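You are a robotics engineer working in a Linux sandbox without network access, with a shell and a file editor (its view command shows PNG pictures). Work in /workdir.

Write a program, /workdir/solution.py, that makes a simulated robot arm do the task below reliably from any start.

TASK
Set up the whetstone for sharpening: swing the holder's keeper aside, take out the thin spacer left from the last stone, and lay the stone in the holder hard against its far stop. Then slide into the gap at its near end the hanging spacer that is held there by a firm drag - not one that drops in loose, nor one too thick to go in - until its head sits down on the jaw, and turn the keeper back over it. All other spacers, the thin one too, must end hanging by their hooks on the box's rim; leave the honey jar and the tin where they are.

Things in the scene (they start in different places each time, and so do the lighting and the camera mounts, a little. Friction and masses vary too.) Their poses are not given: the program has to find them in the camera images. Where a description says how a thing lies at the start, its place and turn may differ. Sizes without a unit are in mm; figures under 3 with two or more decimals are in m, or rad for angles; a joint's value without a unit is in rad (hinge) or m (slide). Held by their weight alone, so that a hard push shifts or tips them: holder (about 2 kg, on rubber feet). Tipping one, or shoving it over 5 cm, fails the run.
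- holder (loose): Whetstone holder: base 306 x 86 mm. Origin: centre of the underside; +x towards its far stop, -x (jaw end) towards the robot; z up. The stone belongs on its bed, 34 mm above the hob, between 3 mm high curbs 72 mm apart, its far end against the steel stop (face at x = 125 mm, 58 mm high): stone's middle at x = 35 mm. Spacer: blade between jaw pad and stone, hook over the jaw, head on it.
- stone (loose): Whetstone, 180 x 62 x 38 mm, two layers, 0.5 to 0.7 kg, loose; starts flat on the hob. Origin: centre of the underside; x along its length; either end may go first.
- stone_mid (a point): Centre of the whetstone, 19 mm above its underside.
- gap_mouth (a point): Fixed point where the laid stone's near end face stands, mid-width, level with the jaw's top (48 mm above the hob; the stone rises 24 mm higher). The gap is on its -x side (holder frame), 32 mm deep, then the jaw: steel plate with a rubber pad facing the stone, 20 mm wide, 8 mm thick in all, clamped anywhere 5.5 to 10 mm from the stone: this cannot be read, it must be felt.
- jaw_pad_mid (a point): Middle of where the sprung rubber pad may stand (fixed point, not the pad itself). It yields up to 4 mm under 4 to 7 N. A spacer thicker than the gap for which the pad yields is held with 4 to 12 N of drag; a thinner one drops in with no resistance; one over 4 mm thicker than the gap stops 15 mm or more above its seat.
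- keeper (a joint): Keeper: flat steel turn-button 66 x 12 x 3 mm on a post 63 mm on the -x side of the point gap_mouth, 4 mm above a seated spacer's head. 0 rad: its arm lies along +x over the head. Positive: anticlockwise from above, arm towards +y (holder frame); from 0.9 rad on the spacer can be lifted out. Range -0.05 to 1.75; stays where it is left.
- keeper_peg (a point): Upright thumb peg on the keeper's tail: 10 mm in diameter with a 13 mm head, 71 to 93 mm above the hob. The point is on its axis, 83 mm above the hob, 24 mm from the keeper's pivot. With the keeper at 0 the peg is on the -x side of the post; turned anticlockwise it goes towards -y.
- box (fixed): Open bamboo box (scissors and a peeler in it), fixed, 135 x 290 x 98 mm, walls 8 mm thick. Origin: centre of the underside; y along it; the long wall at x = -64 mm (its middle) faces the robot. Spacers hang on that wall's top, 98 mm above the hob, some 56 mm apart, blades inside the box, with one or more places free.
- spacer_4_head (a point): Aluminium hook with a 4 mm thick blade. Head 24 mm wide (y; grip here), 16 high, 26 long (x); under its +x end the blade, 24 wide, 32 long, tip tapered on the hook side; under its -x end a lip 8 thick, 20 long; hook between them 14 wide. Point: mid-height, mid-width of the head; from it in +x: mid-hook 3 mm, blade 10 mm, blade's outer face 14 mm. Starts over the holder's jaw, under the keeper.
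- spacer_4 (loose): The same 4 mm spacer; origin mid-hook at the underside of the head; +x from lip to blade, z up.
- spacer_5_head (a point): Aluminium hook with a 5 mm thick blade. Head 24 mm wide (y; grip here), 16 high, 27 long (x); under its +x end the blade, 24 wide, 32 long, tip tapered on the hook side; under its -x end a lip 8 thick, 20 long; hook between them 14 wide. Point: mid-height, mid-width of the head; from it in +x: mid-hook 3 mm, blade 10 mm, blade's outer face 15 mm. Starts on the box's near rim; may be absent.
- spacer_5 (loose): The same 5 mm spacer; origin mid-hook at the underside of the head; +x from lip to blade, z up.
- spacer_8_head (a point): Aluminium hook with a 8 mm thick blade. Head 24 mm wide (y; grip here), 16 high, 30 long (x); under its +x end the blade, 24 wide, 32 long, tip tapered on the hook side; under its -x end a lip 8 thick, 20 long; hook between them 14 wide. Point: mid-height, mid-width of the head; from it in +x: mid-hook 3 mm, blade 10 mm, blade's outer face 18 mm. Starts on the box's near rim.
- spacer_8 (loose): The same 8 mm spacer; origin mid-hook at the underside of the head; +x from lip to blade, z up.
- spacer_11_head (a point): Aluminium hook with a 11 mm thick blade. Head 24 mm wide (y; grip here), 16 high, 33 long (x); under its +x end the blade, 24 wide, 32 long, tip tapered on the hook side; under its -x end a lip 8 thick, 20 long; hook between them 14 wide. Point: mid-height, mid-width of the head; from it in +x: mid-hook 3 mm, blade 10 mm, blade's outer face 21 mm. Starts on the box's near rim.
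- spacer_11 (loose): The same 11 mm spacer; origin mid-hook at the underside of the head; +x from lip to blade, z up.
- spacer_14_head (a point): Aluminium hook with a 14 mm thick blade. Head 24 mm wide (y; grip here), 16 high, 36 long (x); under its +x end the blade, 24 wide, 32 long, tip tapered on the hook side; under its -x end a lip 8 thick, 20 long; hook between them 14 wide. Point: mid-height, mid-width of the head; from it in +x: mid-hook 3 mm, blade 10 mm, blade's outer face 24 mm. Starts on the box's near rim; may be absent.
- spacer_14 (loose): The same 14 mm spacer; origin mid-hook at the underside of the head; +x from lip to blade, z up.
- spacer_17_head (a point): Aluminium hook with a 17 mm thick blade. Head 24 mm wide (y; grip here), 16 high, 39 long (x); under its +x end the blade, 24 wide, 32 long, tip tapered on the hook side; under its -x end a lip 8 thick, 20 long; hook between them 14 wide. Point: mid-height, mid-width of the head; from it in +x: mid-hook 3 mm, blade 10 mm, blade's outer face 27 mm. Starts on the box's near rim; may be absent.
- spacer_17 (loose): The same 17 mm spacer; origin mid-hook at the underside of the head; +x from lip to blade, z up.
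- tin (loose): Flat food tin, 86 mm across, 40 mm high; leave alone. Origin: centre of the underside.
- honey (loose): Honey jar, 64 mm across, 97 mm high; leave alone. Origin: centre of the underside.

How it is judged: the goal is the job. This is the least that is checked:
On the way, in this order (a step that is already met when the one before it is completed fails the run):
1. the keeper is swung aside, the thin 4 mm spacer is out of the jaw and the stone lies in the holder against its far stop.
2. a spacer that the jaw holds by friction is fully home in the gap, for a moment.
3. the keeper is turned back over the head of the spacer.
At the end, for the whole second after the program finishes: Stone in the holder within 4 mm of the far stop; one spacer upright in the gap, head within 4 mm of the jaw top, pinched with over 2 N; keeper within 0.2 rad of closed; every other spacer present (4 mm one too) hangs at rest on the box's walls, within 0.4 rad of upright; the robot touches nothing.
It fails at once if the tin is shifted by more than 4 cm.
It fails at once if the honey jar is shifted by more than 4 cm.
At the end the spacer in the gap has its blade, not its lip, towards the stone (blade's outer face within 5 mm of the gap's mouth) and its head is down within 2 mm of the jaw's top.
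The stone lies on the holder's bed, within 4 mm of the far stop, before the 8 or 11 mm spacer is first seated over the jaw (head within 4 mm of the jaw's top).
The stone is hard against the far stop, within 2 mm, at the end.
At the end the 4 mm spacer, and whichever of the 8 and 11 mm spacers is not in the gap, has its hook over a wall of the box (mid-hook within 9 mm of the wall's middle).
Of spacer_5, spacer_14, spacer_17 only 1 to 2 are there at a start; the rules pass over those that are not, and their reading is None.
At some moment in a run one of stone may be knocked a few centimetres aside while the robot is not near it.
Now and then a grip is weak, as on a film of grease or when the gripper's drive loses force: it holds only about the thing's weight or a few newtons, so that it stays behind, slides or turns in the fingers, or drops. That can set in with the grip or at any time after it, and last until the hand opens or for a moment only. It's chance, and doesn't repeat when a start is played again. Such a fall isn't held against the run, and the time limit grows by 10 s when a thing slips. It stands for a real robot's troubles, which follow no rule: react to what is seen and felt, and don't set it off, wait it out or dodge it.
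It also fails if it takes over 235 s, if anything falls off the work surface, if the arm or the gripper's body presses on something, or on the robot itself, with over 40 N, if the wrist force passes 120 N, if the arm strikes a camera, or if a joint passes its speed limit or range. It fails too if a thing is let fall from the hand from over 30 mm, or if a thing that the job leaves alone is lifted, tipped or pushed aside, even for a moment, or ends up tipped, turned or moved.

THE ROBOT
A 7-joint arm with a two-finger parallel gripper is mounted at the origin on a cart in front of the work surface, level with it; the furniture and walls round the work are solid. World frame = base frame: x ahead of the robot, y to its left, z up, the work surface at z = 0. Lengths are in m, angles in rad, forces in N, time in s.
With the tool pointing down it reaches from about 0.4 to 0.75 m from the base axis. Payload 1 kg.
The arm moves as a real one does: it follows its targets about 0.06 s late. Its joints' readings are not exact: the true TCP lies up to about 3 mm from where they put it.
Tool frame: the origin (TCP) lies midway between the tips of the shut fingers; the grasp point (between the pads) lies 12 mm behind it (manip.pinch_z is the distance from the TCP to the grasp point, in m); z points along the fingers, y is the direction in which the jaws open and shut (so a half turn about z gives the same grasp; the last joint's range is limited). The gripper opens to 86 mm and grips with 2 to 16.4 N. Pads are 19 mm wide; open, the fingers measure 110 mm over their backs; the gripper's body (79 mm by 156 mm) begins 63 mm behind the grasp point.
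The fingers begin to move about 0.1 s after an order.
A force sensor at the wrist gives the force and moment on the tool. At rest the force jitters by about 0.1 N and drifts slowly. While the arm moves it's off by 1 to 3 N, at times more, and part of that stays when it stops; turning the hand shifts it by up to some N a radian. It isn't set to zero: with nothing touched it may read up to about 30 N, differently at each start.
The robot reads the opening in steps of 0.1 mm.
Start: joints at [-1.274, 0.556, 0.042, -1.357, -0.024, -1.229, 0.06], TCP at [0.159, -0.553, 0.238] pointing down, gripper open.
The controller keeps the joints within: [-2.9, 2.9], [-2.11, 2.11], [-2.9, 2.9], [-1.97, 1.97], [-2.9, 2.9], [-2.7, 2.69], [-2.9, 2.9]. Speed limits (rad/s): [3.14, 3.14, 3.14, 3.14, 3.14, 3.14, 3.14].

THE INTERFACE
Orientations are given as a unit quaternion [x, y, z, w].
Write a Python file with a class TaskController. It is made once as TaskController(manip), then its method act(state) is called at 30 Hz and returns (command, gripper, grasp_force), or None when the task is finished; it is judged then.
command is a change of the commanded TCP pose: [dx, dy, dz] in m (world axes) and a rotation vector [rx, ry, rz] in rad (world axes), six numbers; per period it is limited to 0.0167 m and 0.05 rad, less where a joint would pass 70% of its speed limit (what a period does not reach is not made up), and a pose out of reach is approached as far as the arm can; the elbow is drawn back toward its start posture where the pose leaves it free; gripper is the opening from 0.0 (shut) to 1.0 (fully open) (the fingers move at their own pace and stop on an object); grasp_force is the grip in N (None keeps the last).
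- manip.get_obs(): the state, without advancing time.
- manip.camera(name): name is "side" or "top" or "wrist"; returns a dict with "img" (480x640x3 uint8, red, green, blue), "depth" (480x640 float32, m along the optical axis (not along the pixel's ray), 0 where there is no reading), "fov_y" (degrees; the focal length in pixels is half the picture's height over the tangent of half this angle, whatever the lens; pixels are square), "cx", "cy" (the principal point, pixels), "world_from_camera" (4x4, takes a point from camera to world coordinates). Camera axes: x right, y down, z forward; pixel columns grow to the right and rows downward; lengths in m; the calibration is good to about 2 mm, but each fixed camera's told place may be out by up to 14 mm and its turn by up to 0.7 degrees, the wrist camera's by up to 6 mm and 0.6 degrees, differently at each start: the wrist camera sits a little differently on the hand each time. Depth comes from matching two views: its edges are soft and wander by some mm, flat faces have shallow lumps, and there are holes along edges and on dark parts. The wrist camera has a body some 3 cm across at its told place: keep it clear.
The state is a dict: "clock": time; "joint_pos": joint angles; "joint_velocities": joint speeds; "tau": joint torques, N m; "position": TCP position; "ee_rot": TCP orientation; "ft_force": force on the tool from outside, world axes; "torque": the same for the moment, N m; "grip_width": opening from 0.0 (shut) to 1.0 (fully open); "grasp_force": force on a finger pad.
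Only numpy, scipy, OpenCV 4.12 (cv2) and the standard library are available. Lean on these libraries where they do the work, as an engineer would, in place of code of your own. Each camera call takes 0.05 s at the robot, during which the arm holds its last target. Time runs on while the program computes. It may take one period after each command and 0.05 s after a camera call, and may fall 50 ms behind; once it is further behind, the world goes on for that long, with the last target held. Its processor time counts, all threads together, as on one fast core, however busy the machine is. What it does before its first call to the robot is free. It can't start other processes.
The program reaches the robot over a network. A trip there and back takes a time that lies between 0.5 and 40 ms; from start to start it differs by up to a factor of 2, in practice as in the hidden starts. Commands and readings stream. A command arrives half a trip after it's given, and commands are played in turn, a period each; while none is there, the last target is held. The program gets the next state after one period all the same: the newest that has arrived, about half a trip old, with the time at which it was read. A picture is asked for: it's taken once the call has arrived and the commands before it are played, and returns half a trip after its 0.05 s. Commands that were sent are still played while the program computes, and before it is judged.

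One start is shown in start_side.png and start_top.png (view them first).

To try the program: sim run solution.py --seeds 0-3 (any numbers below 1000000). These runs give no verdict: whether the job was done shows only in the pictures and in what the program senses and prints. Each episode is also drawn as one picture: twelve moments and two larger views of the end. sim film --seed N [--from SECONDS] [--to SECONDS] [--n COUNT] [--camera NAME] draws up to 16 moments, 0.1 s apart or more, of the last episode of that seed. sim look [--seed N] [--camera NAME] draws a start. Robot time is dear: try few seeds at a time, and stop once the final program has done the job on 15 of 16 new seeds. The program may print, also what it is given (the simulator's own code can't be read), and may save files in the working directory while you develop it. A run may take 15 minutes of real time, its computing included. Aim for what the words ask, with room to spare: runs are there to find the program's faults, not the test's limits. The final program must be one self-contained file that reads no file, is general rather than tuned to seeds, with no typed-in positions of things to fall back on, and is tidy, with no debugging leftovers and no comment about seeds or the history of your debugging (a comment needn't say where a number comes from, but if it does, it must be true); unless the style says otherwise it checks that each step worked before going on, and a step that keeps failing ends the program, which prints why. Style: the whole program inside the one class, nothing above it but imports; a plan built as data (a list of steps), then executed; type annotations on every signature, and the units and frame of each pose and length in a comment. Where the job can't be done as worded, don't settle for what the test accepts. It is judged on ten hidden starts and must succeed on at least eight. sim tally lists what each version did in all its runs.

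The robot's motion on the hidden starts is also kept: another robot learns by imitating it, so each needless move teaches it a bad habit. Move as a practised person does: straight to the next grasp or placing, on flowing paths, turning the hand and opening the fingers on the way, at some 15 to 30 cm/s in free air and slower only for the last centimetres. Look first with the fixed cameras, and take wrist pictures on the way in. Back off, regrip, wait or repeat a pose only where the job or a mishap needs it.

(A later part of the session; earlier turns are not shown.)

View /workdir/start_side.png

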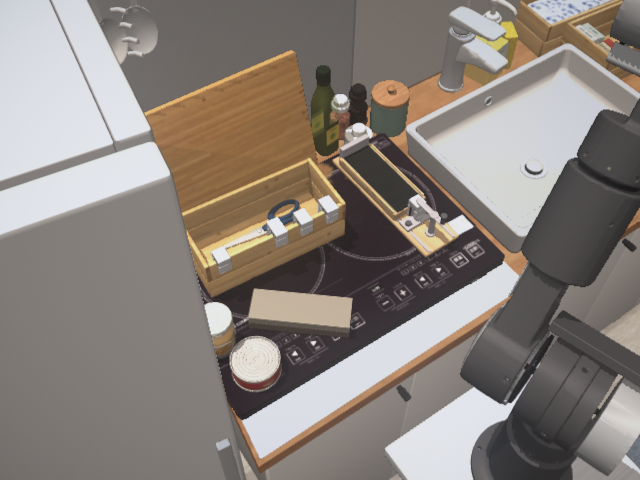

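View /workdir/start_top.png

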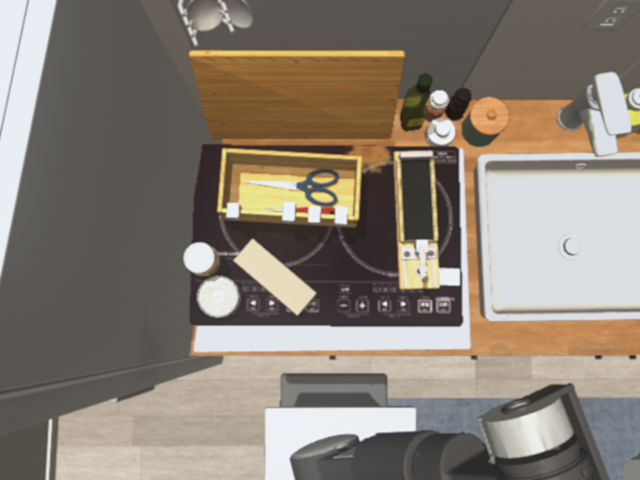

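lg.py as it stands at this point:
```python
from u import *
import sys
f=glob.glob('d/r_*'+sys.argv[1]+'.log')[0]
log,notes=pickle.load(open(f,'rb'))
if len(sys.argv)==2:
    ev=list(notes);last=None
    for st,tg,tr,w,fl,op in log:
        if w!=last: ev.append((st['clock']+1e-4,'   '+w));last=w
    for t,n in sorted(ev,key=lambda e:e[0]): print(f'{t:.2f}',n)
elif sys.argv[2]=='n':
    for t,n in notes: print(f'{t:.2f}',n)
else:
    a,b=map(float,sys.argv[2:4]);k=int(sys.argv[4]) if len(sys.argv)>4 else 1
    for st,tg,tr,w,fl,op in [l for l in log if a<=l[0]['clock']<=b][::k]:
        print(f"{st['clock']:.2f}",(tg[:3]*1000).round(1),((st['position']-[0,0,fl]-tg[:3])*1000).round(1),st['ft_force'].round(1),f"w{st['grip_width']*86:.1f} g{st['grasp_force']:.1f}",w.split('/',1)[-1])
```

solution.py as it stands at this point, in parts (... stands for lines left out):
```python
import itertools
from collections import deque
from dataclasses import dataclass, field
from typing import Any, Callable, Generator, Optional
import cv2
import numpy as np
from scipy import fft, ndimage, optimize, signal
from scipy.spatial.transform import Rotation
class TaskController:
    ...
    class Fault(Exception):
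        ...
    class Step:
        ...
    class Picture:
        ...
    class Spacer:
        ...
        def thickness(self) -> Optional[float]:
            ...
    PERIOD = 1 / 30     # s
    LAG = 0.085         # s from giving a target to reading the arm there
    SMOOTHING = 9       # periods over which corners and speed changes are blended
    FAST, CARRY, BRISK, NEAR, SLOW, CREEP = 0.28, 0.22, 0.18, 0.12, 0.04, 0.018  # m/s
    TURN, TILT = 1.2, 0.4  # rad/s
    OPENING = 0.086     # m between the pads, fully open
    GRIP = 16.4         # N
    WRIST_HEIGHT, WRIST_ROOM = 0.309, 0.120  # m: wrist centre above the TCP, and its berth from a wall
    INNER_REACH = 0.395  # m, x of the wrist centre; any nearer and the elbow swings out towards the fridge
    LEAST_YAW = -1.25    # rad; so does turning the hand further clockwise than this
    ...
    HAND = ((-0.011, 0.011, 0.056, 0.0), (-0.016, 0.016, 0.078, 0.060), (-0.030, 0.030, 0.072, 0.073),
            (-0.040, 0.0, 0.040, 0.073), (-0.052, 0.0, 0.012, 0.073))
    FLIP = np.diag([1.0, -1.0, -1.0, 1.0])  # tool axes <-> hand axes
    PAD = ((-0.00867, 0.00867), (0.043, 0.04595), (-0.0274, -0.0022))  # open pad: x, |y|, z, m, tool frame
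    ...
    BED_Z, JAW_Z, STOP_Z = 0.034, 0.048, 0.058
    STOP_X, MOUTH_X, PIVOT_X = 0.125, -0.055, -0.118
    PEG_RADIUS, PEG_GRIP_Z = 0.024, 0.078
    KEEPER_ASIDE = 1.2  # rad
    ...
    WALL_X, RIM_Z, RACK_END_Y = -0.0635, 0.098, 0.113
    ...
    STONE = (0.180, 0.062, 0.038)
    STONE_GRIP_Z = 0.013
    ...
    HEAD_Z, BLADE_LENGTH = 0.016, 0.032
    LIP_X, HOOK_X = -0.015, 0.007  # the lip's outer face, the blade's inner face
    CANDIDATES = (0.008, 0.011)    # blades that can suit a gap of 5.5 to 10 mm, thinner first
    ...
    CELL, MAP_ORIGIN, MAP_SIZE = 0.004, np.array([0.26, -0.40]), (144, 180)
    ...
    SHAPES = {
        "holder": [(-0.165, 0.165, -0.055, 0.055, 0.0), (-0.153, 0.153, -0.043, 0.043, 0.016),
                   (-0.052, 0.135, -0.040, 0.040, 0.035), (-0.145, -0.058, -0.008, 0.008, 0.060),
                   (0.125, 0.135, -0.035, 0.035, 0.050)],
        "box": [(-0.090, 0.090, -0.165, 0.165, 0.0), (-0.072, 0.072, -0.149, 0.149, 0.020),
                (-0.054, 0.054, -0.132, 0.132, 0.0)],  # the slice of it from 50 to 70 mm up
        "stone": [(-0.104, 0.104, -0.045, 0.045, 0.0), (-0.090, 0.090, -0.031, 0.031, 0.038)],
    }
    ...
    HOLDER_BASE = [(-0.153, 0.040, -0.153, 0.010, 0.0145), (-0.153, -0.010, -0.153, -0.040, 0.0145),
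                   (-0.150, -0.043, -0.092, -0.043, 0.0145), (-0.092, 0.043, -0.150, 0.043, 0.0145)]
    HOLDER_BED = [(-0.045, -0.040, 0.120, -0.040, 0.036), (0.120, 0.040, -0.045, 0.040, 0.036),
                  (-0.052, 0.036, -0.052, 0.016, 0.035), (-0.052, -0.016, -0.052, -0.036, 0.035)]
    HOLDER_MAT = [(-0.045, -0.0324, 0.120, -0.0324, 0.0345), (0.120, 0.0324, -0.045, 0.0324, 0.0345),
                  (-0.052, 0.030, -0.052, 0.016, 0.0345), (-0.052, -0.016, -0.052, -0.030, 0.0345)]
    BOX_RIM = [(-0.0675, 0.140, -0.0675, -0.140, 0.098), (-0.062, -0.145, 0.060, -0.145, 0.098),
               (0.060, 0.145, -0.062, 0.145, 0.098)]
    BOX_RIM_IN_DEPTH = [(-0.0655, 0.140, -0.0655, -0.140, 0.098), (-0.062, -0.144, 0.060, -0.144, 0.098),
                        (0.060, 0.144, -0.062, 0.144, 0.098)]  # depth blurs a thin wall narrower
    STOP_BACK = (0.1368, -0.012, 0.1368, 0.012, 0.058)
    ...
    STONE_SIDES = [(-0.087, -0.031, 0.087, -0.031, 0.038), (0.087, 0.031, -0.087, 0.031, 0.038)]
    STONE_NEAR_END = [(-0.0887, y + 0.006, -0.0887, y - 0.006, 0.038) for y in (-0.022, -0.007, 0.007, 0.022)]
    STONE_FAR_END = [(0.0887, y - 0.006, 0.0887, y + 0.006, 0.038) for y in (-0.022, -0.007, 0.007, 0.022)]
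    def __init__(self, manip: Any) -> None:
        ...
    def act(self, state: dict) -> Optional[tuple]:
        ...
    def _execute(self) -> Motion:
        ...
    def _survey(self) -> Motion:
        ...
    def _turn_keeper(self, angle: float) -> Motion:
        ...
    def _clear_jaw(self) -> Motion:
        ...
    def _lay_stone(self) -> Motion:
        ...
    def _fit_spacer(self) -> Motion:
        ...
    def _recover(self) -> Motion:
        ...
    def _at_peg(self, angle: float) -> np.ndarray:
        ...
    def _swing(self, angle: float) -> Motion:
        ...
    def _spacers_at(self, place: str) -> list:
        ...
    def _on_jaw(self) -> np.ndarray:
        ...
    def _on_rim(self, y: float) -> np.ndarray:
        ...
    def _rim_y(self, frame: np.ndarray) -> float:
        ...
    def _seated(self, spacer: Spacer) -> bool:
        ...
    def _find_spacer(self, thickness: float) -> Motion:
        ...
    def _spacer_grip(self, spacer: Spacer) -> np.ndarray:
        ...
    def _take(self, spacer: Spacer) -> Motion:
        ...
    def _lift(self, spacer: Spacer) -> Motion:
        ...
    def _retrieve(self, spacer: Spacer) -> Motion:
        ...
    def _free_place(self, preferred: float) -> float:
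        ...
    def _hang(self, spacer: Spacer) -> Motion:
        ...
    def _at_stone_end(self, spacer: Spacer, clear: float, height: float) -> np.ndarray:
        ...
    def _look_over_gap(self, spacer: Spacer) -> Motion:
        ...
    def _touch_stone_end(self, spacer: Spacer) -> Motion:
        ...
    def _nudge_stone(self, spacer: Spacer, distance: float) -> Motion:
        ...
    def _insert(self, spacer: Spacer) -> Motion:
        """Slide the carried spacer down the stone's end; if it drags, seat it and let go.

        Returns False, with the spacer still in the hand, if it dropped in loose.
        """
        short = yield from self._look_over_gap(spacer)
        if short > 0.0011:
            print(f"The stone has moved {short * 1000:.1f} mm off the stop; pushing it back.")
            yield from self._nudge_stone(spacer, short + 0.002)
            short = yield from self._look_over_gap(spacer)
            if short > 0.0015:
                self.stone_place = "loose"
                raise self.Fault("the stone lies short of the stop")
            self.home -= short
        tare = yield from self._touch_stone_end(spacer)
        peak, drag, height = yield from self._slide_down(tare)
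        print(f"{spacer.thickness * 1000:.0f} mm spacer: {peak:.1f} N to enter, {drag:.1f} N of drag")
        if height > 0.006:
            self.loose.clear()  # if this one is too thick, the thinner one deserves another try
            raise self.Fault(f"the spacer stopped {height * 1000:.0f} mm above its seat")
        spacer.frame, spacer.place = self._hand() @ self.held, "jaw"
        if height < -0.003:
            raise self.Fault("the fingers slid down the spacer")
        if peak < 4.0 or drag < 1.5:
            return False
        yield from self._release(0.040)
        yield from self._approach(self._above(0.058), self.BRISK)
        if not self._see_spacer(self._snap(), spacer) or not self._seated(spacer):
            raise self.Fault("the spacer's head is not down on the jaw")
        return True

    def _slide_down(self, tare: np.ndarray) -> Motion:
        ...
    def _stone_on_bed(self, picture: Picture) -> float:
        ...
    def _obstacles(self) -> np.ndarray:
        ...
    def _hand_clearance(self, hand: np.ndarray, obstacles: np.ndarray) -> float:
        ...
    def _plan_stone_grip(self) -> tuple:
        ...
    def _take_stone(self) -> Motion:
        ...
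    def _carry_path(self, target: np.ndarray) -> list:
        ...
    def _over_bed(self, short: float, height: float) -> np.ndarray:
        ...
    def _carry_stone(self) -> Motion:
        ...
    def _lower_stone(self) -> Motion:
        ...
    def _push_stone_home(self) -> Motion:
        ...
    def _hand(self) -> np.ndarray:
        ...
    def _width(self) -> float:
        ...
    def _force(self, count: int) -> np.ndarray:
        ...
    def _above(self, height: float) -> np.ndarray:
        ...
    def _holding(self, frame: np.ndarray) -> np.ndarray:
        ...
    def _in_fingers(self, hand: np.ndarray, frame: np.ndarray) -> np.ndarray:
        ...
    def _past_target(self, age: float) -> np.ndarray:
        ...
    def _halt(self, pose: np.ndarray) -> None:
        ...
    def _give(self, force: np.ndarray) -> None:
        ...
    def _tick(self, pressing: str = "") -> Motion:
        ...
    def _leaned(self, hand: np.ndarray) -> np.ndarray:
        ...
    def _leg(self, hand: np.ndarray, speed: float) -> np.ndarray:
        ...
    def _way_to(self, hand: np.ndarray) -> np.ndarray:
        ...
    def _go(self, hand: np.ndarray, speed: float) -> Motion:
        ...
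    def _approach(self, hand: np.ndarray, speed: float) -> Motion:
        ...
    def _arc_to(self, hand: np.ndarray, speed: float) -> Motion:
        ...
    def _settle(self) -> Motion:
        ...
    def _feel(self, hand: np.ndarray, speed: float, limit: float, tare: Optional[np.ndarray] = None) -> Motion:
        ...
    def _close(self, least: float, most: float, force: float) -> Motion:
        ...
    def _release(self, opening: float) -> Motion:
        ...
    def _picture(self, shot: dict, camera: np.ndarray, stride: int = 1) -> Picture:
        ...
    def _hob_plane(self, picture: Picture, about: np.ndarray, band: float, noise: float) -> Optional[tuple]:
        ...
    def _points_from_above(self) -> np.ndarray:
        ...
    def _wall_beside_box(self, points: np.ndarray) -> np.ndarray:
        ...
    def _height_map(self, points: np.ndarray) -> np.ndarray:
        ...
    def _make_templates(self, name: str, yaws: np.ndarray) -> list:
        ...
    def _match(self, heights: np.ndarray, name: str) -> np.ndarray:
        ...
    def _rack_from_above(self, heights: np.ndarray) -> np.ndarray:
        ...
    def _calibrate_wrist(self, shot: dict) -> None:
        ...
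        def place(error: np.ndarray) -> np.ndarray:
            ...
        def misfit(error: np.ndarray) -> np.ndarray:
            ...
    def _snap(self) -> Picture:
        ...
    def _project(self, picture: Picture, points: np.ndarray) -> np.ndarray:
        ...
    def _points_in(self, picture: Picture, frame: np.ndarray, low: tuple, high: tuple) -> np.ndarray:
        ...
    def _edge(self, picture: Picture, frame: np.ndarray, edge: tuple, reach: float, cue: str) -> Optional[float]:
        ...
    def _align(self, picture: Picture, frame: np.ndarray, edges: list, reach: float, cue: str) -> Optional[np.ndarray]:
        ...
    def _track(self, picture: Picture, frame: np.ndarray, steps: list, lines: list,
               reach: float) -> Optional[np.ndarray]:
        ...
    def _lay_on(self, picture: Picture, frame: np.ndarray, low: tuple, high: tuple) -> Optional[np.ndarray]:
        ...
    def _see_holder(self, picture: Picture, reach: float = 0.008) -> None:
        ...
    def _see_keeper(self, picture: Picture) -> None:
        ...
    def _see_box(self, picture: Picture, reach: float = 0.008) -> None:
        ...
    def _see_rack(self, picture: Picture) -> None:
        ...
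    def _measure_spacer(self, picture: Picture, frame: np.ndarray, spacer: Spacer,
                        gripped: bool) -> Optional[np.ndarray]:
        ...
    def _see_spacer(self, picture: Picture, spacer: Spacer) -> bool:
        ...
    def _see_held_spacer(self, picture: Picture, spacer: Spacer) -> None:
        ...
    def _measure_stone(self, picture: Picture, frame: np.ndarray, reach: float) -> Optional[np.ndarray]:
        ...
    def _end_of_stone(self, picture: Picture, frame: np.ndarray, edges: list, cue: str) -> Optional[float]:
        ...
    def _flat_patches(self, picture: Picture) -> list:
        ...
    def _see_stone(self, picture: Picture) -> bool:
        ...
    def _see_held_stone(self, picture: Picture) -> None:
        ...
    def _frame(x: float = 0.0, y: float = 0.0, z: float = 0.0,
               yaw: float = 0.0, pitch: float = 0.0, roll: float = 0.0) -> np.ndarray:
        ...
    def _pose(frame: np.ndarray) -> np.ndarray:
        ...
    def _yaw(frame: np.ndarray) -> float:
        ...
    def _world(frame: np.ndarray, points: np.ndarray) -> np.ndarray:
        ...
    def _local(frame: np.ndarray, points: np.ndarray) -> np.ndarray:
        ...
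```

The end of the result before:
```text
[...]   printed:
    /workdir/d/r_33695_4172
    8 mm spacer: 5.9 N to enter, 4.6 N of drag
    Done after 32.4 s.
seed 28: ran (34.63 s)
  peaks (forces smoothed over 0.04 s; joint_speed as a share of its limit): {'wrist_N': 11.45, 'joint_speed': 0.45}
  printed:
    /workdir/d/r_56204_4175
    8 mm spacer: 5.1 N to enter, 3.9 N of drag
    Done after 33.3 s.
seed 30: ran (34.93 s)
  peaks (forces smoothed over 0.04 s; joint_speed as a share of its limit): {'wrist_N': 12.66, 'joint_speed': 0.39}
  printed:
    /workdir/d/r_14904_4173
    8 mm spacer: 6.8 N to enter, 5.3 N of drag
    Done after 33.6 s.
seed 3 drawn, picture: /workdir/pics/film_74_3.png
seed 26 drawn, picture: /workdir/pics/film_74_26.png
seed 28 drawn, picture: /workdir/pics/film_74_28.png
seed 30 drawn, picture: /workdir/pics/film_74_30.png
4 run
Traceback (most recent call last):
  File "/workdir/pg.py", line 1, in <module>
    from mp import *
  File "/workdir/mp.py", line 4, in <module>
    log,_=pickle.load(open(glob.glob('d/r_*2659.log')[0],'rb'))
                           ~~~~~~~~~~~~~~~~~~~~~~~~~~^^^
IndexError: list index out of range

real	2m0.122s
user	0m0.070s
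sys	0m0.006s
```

```bash
cd /workdir && for p in 4174 4172 4175 4173; do python3 lg.py $p n | grep -E "stone_on|spacer jaw|keeper" | cut -c1-210; echo; done; python3 dr.py '' | tail -3; cat dr.py
```

View /workdir/pics/film_74_28.png

```text
2.76 _see_keeper -0.0078
6.33 _see_keeper 1.2516
6.33 _see_spacer jaw [-0.0662 -0.0007  0.0483  0.0355  0.      0.    ] [3.5097]
20.76 _stone_on_bed [ 0.5515 -0.1416  0.0343  0.0136  0.0011 -0.0022] [ 0.0354  0.0011  0.0343 -0.001   0.0011 -0.0022] home 0.0 stop 0.0007 short 0.0002
26.23 _stone_on_bed [ 0.5521 -0.1414  0.0345  0.0095  0.0009  0.001 ] [ 0.0361  0.0012  0.0345 -0.005   0.0009  0.001 ] home -0.0518 stop None short None
36.48 _stone_on_bed [ 0.5442 -0.1418  0.0344  0.0207  0.0006 -0.0022] [ 0.0282  0.001   0.0344  0.0062  0.0006 -0.0022] home -0.0518 stop None short None
39.48 _stone_on_bed [ 0.5518 -0.1423  0.0345  0.0128 -0.0018  0.0031] [ 0.0357  0.0003  0.0345 -0.0018 -0.0018  0.0031] home -0.0518 stop None short None
43.83 _see_spacer jaw [-0.0718 -0.0013  0.0485 -0.0019 -0.0007 -0.0016] [10.6335 10.9992 10.2519 10.5588]
44.59 _see_keeper 1.2508
47.79 _see_keeper -0.0488

2.65 _see_keeper -0.0039
5.99 _see_keeper 1.1785
5.99 _see_spacer jaw [-0.0673 -0.0005  0.0485  0.0202  0.      0.    ] [4.504]
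20.38 _stone_on_bed [ 0.5955 -0.1943  0.0344  0.0303  0.0017 -0.0014] [ 0.0357 -0.0001  0.0344  0.0005  0.0017 -0.0014] home 0.0 stop -0.0002 short -0.0009
24.07 _stone_on_bed [ 5.941e-01 -1.955e-01  3.450e-02  5.170e-02 -5.000e-04  5.000e-04] [ 0.0343  0.0003  0.0345  0.0219 -0.0005  0.0005] home -0.0526 stop None short None
28.12 _see_spacer jaw [-0.0706 -0.0004  0.0485 -0.0002 -0.0032 -0.0017] [8.3657 8.1586 7.9933]
28.88 _see_keeper 1.0903
31.98 _see_keeper -0.0535

2.77 _see_keeper 0.0077
6.31 _see_keeper 1.1688
6.31 _see_spacer jaw [-0.0659 -0.0007  0.0484  0.025   0.      0.    ] [3.4614]
21.12 _stone_on_bed [ 0.5811 -0.1801  0.0343 -0.1287  0.001  -0.0016] [ 0.0364  0.0003  0.0343 -0.0038  0.001  -0.0016] home 0.0 stop 0.0003 short -0.0012
25.10 _stone_on_bed [ 0.5807 -0.1794  0.0344 -0.13    0.0012  0.0029] [ 0.036   0.0003  0.0344 -0.005   0.0012  0.0029] home -0.0518 stop None short None
29.01 _see_spacer jaw [-0.0682  0.0004  0.0484 -0.0009  0.0037  0.0014] [8.1557 8.1029 7.8723]
29.74 _see_keeper 1.2947
32.95 _see_keeper -0.0559

2.73 _see_keeper -0.0099
6.28 _see_keeper 1.2757
6.28 _see_spacer jaw [-0.0666 -0.0014  0.0483  0.0458  0.      0.    ] [3.9374]
21.02 _stone_on_bed [ 5.809e-01 -1.572e-01  3.420e-02  1.700e-03  3.000e-04 -7.000e-04] [ 0.0356  0.0008  0.0342 -0.0024  0.0003 -0.0007] home 0.0 stop -0.0004 short -0.001
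25.25 _stone_on_bed [ 0.5801 -0.1576  0.0343  0.0014 -0.0024 -0.0033] [ 0.0348  0.0012  0.0343 -0.0028 -0.0024 -0.0033] home -0.0522 stop None short None
29.32 _see_spacer jaw [-0.0692  0.0013  0.0482  0.002  -0.0038  0.0002] [ 8.6953  8.0652 10.5278]
30.08 _see_keeper 1.2272
33.25 _see_keeper -0.0658

 x    0.0   0.0  -0.0  -0.3  -0.6  -0.5  -0.5  -1.5  -1.5  -1.0  -0.3  -0.2  -0.2  -0.2  -0.2  -0.2  -0.2  -0.2  -0.0  -2.2  -1.2
 Fx   nan   nan   nan   nan   nan   nan   nan   nan   nan   nan   nan   nan   nan   nan   nan   nan   nan   nan   nan   nan   nan
 Fz   nan   nan   nan   nan   nan   nan   nan   nan   nan   nan   nan   nan   nan   nan   nan   nan   nan   nan   nan   nan   nan
from u import *
import sys
for f in sorted(sum([glob.glob('d/r_*'+a+'.log') for a in sys.argv[1:]],[])):
    log,notes=pickle.load(open(f,'rb'));prev=''
    for i,l in enumerate(log):
        if l[3].endswith('slide_down') and not prev.endswith('slide_down'):
            j=i
            while log[j][3].endswith('insert/feel') or j==i: j-=1
            seg=[k for k in range(j,i) if log[k][1][2]<0.0865][3:8];tare=np.mean([log[k][0]['ft_force'] for k in seg],0)
            k=i
            while k<len(log) and log[k][3].endswith('slide_down'): k+=1
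            L=log[i:k+12:3];print(f,round(l[0]['clock'],1))
            print(' h ',' '.join('%5.1f'%(x[0]['position'][2]*1000-50) for x in L))
            print(' x ',' '.join('%5.1f'%((x[0]['position'][0]-L[0][0]['position'][0])*1000) for x in L))
            for a in (0,2): print(' F'+'xyz'[a],' '.join('%5.1f'%(x[0]['ft_force']-tare)[a] for x in L))
        prev=l[3]
numpy/_core/fromnumeric.py:3860: RuntimeWarning: Mean of empty slice.
  return _methods._mean(a, axis=axis, dtype=dtype,
numpy/_core/_methods.py:144: RuntimeWarning: invalid value encountered in scalar divide
  ret = ret.dtype.type(ret / rcount)
```

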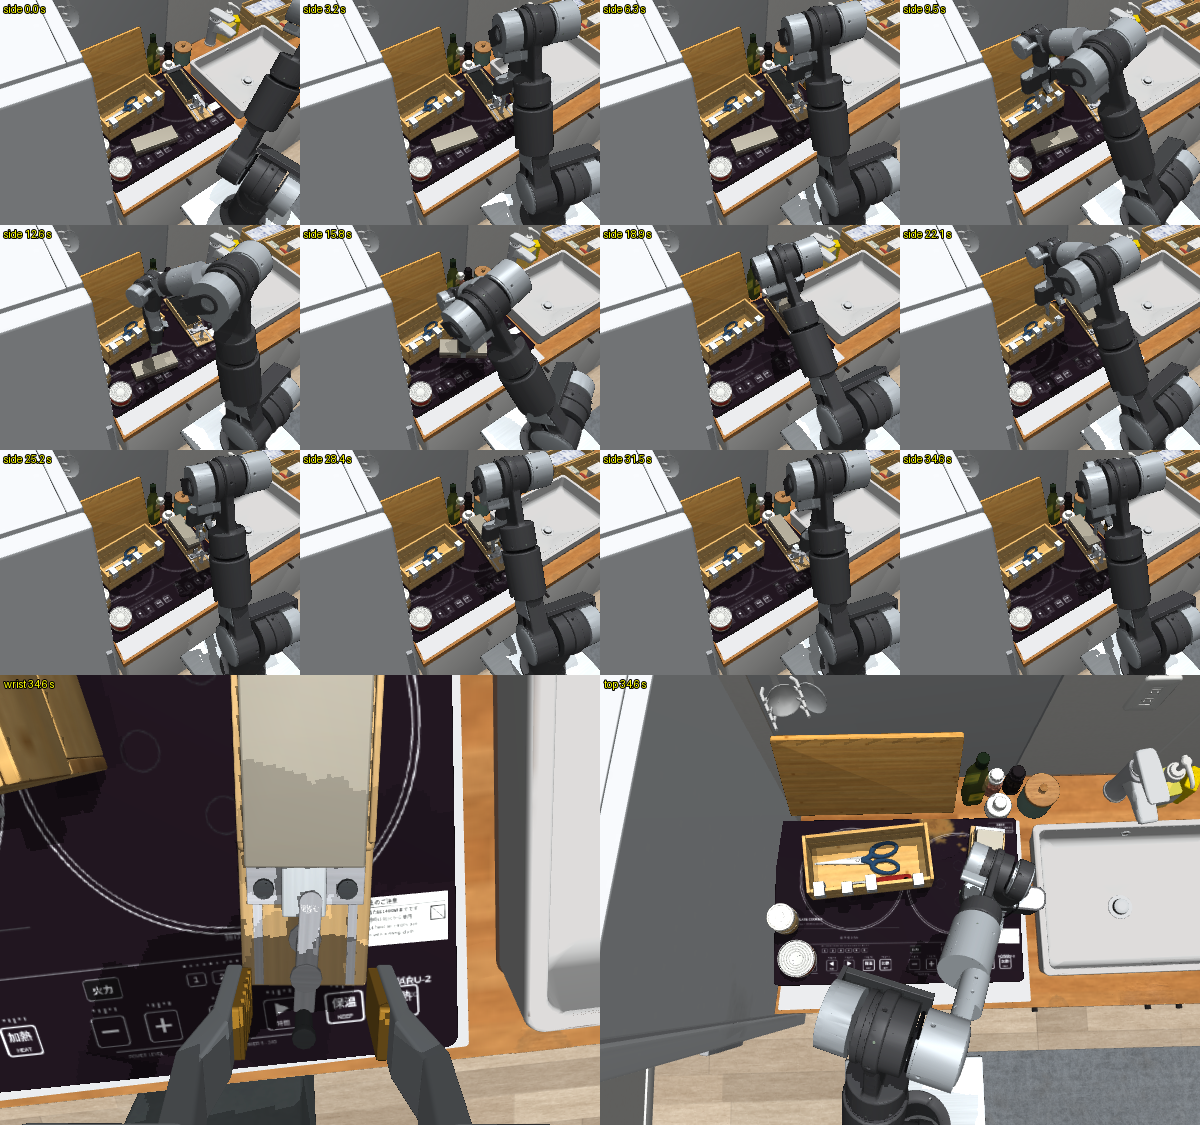

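```bash
cd /workdir && sed -i 's/if peak < 4.0 or drag < 1.5:/if peak < 3.6 or drag < 1.5:/' solution.py && time sim run solution.py --seeds 100-107
```

```text
seed 100: ran (44.36 s)
  peaks (forces smoothed over 0.04 s; joint_speed as a share of its limit): {'wrist_N': 13.02, 'joint_speed': 0.37}
  printed:
    8 mm spacer: 1.6 N to enter, 0.7 N of drag
    11 mm spacer: 9.6 N to enter, 6.7 N of drag
    Done after 43.0 s.
seed 101: ran (66.1 s)
  peaks (forces smoothed over 0.04 s; joint_speed as a share of its limit): {'wrist_N': 12.45, 'joint_speed': 0.41}
  printed:
    8 mm spacer: 1.3 N to enter, 0.6 N of drag
    The stone has moved 9.1 mm off the stop; pushing it back.
    39.3 s: 'fit the spacer that drags', try 1: the stone lies short of the stop
    11 mm spacer: 9.0 N to enter, 5.2 N of drag
    Done after 64.8 s.
seed 102: ran (46.41 s)
  peaks (forces smoothed over 0.04 s; joint_speed as a share of its limit): {'wrist_N': 15.5, 'joint_speed': 0.46}
  printed:
    8 mm spacer: 1.7 N to enter, 0.6 N of drag
    11 mm spacer: 8.5 N to enter, 6.7 N of drag
    Done after 45.1 s.
seed 103: ran (43.97 s)
  peaks (forces smoothed over 0.04 s; joint_speed as a share of its limit): {'wrist_N': 14.87, 'joint_speed': 0.39}
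  printed:
    8 mm spacer: 2.0 N to enter, 0.2 N of drag
    11 mm spacer: 8.5 N to enter, 6.6 N of drag
    Done after 42.6 s.
seed 104: ran (47.9 s)
  peaks (forces smoothed over 0.04 s; joint_speed as a share of its limit): {'wrist_N': 13.61, 'joint_speed': 0.4}
  printed:
    8 mm spacer: 1.5 N to enter, 0.4 N of drag
    The stone has moved 6.8 mm off the stop; pushing it back.
    11 mm spacer: 12.2 N to enter, 6.9 N of drag
    Done after 46.6 s.
seed 105: ran (45.68 s)
  peaks (forces smoothed over 0.04 s; joint_speed as a share of its limit): {'wrist_N': 14.16, 'joint_speed': 0.41}
  printed:
    8 mm spacer: 2.2 N to enter, 0.9 N of drag
    11 mm spacer: 11.7 N to enter, 7.8 N of drag
    Done after 44.4 s.
seed 106: ran (34.23 s)
  peaks (forces smoothed over 0.04 s; joint_speed as a share of its limit): {'wrist_N': 13.68, 'joint_speed': 0.39}
  printed:
    8 mm spacer: 8.4 N to enter, 6.5 N of drag
    Done after 32.9 s.
seed 107: ran (55.58 s)
  peaks (forces smoothed over 0.04 s; joint_speed as a share of its limit): {'wrist_N': 14.05, 'joint_speed': 0.42}
  printed:
    The stone has moved 1.8 mm off the stop; pushing it back.
    30.5 s: 'fit the spacer that drags', try 1: the stone lies short of the stop
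    8 mm spacer: 10.0 N to enter, 6.7 N of drag
    Done after 54.3 s.
seed 100 drawn, picture: /workdir/pics/film_82_100.png
seed 101 drawn, picture: /workdir/pics/film_82_101.png
seed 102 drawn, picture: /workdir/pics/film_82_102.png
seed 103 drawn, picture: /workdir/pics/film_82_103.png
seed 104 drawn, picture: /workdir/pics/film_82_104.png
seed 105 drawn, picture: /workdir/pics/film_82_105.png
seed 106 drawn, picture: /workdir/pics/film_82_106.png
seed 107 drawn, picture: /workdir/pics/film_82_107.png
8 run

real	4m39.354s
user	0m0.038s
sys	0m0.015s
```

```bash
cd /workdir && cat > ends.py <<'E'
import cv2,sys,numpy as np,glob,os
o=[]
for s in sys.argv[1:]:
    f=max(glob.glob(f'pics/film_*_{s}.png'),key=os.path.getmtime);im=cv2.imread(f)[675:]
    a=np.hstack([im[100:400,190:430],cv2.resize(im[120:340,750:1060],(423,300))]);cv2.putText(a,s,(5,25),0,.8,(0,255,0),2);o.append(a)
cv2.imwrite('o.png',np.vstack([np.hstack(o[i:i+2]) for i in range(0,len(o),2)]))
E
python3 ends.py 100 101 102 103 104 105 106 107; sim tally | tail -4
```

View /workdir/o.png

```text
version 12, dbg.py: 6 runs, on seeds 3,22-26; peak wrist force 23 N, highest fall 0 mm, largest shift of a thing to be left alone 0 mm
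version 13, dbg.py: 6 runs, on seeds 3,26-30; peak wrist force 16 N, highest fall 0 mm, largest shift of a thing to be left alone 0 mm
version 14, dbg.py: 4 runs, on seeds 3,26,28,30; peak wrist force 14 N, highest fall 0 mm, largest shift of a thing to be left alone 0 mm
version 15, solution.py as it stands: 8 runs, on seeds 100-107; peak wrist force 16 N, highest fall 0 mm, largest shift of a thing to be left alone 0 mm
```

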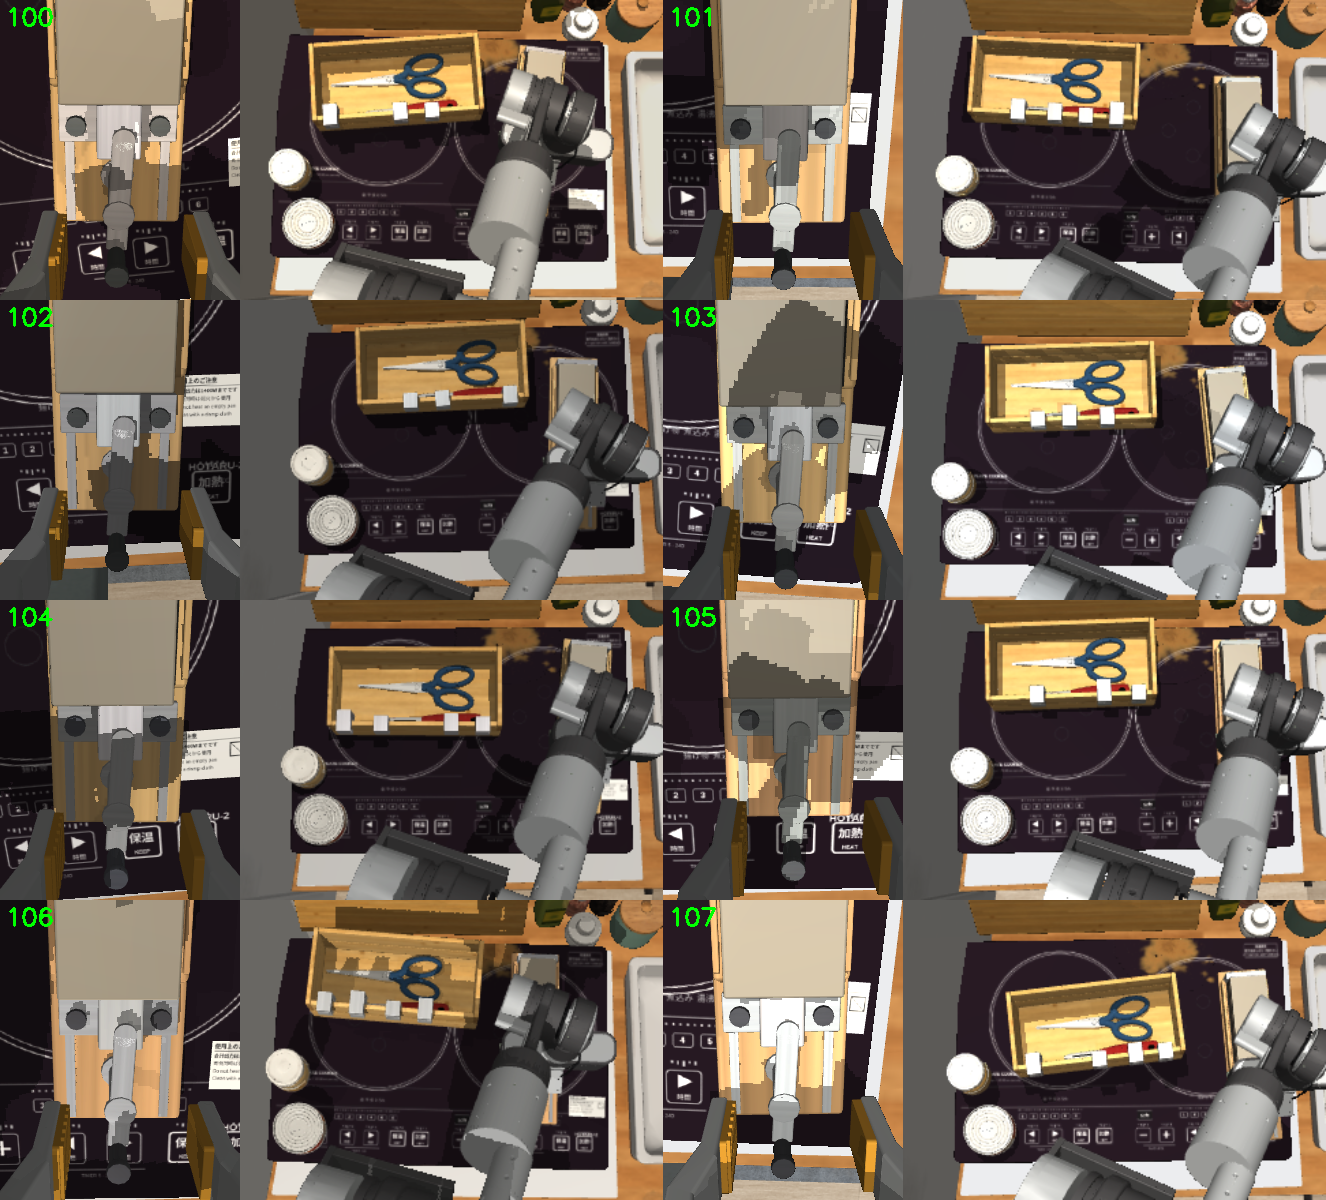

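```bash
cd /workdir && sim run solution.py --seeds 108-115 | grep -v drawn; python3 ends.py 108 109 110 111 112 113 114 115; sim tally | tail -1
```

View /workdir/o.png

```text
seed 108: ran (35.7 s)
  peaks (forces smoothed over 0.04 s; joint_speed as a share of its limit): {'wrist_N': 12.3, 'joint_speed': 0.39}
  printed:
    8 mm spacer: 7.7 N to enter, 4.6 N of drag
    Done after 34.4 s.
seed 109: ran (34.43 s)
  peaks (forces smoothed over 0.04 s; joint_speed as a share of its limit): {'wrist_N': 13.34, 'joint_speed': 0.38}
  printed:
    8 mm spacer: 4.7 N to enter, 2.2 N of drag
    Done after 33.1 s.
seed 110: ran (39.12 s)
  peaks (forces smoothed over 0.04 s; joint_speed as a share of its limit): {'wrist_N': 13.39, 'joint_speed': 0.39}
  printed:
    14.2 s: 'lay the stone against the stop', try 1: the stone slides in the fingers
    8 mm spacer: 9.0 N to enter, 6.5 N of drag
    Done after 37.8 s.
seed 111: ran (32.87 s)
  peaks (forces smoothed over 0.04 s; joint_speed as a share of its limit): {'wrist_N': 13.81, 'joint_speed': 0.47}
  printed:
    8 mm spacer: 7.7 N to enter, 6.2 N of drag
    Done after 31.5 s.
seed 112: ran (33.75 s)
  peaks (forces smoothed over 0.04 s; joint_speed as a share of its limit): {'wrist_N': 11.31, 'joint_speed': 0.52}
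  printed:
    8 mm spacer: 7.4 N to enter, 4.4 N of drag
    Done after 32.4 s.
seed 113: ran (33.76 s)
  peaks (forces smoothed over 0.04 s; joint_speed as a share of its limit): {'wrist_N': 13.03, 'joint_speed': 0.39}
  printed:
    8 mm spacer: 8.9 N to enter, 5.8 N of drag
    Done after 32.4 s.
seed 114: ran (46.66 s)
  peaks (forces smoothed over 0.04 s; joint_speed as a share of its limit): {'wrist_N': 12.13, 'joint_speed': 0.4}
  printed:
    8 mm spacer: 1.3 N to enter, 0.5 N of drag
    11 mm spacer: 9.0 N to enter, 5.7 N of drag
    Done after 45.3 s.
seed 115: ran (35.81 s)
  peaks (forces smoothed over 0.04 s; joint_speed as a share of its limit): {'wrist_N': 13.84, 'joint_speed': 0.43}
  printed:
    8 mm spacer: 9.8 N to enter, 6.9 N of drag
    Done after 34.5 s.
8 run
version 15, solution.py as it stands: 16 runs, on seeds 100-115; peak wrist force 16 N, highest fall 0 mm, largest shift of a thing to be left alone 0 mm
```

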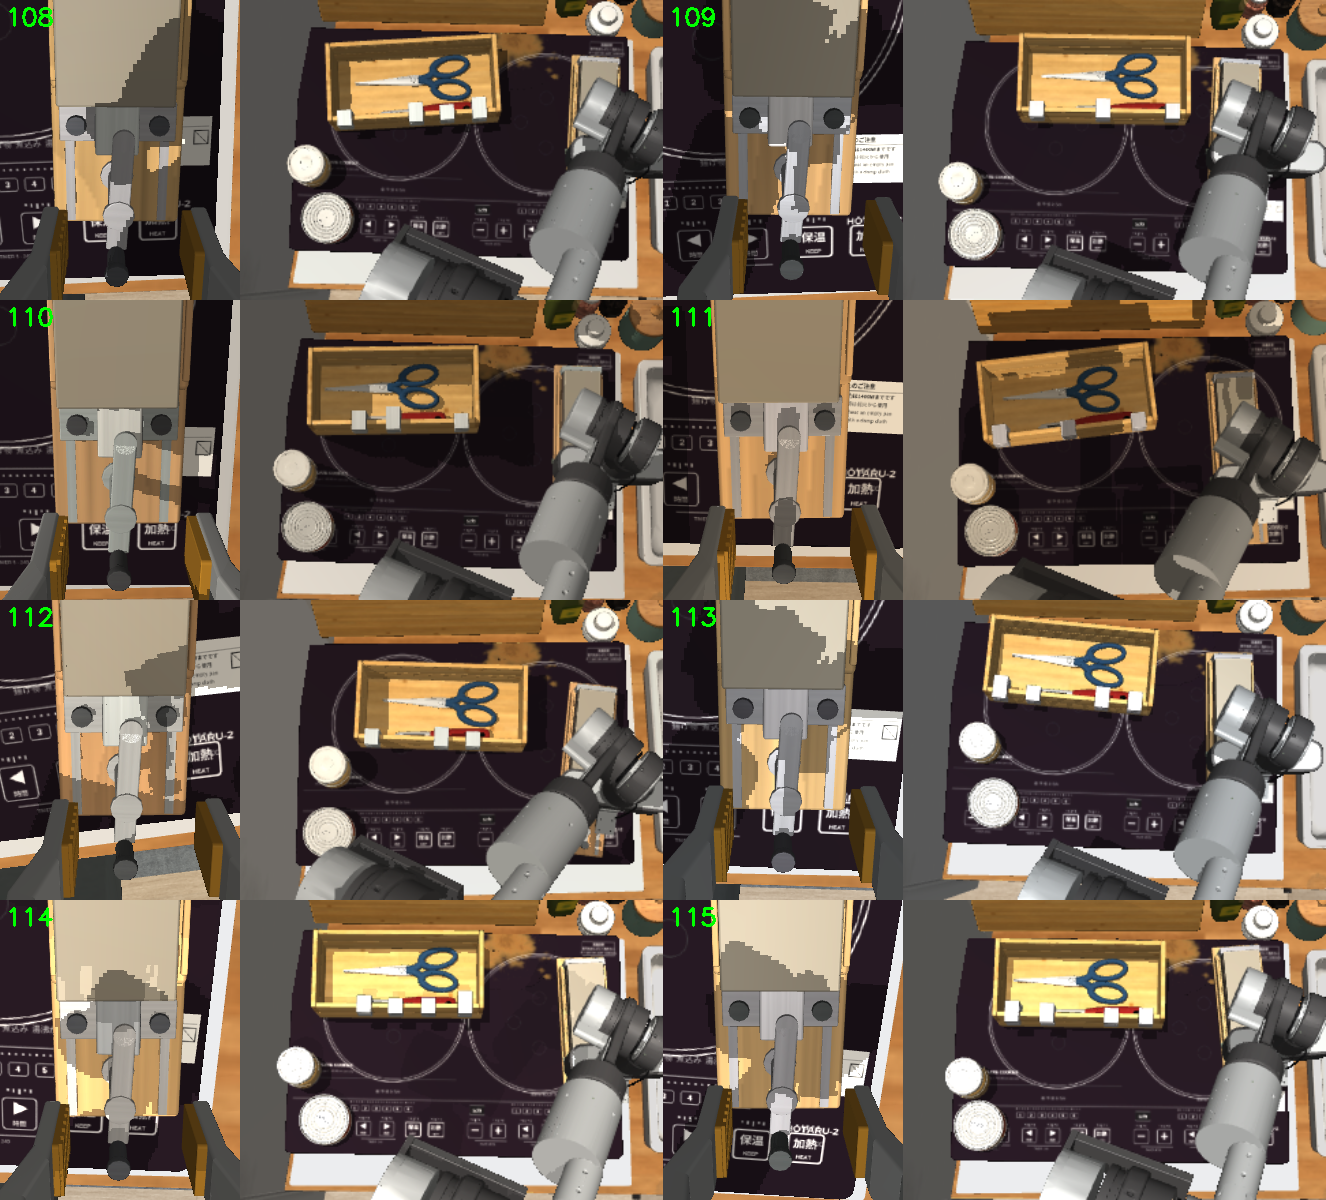

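```bash
cd /workdir && grep -nEi "seed|debug|todo|open\(|pickle" solution.py; python3 -c "
import ast;print([type(n).__name__ for n in ast.parse(open('solution.py').read()).body])"; wc -l solution.py; sim tally | tail -8
```

```text
['Import', 'ImportFrom', 'ImportFrom', 'ImportFrom', 'Import', 'Import', 'ImportFrom', 'ImportFrom', 'ClassDef']
1253 solution.py
version 8, dbg.py: 6 runs, on seeds 3-8; peak wrist force 22 N, highest fall 0 mm, largest shift of a thing to be left alone 0 mm
version 9, dbg.py: 12 runs, on seeds 4,9-19; peak wrist force 16 N, highest fall 0 mm, largest shift of a thing to be left alone 0 mm
version 10, dbg.py: 8 runs, on seeds 10-13,17,19-21; peak wrist force 17 N, highest fall 0 mm, largest shift of a thing to be left alone 0 mm
version 11, dbg.py: 4 runs, on seeds 3,11-12,21; peak wrist force 17 N, highest fall 0 mm, largest shift of a thing to be left alone 0 mm
version 12, dbg.py: 6 runs, on seeds 3,22-26; peak wrist force 23 N, highest fall 0 mm, largest shift of a thing to be left alone 0 mm
version 13, dbg.py: 6 runs, on seeds 3,26-30; peak wrist force 16 N, highest fall 0 mm, largest shift of a thing to be left alone 0 mm
version 14, dbg.py: 4 runs, on seeds 3,26,28,30; peak wrist force 14 N, highest fall 0 mm, largest shift of a thing to be left alone 0 mm
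version 15, solution.py as it stands: 16 runs, on seeds 100-115; peak wrist force 16 N, highest fall 0 mm, largest shift of a thing to be left alone 0 mm
```

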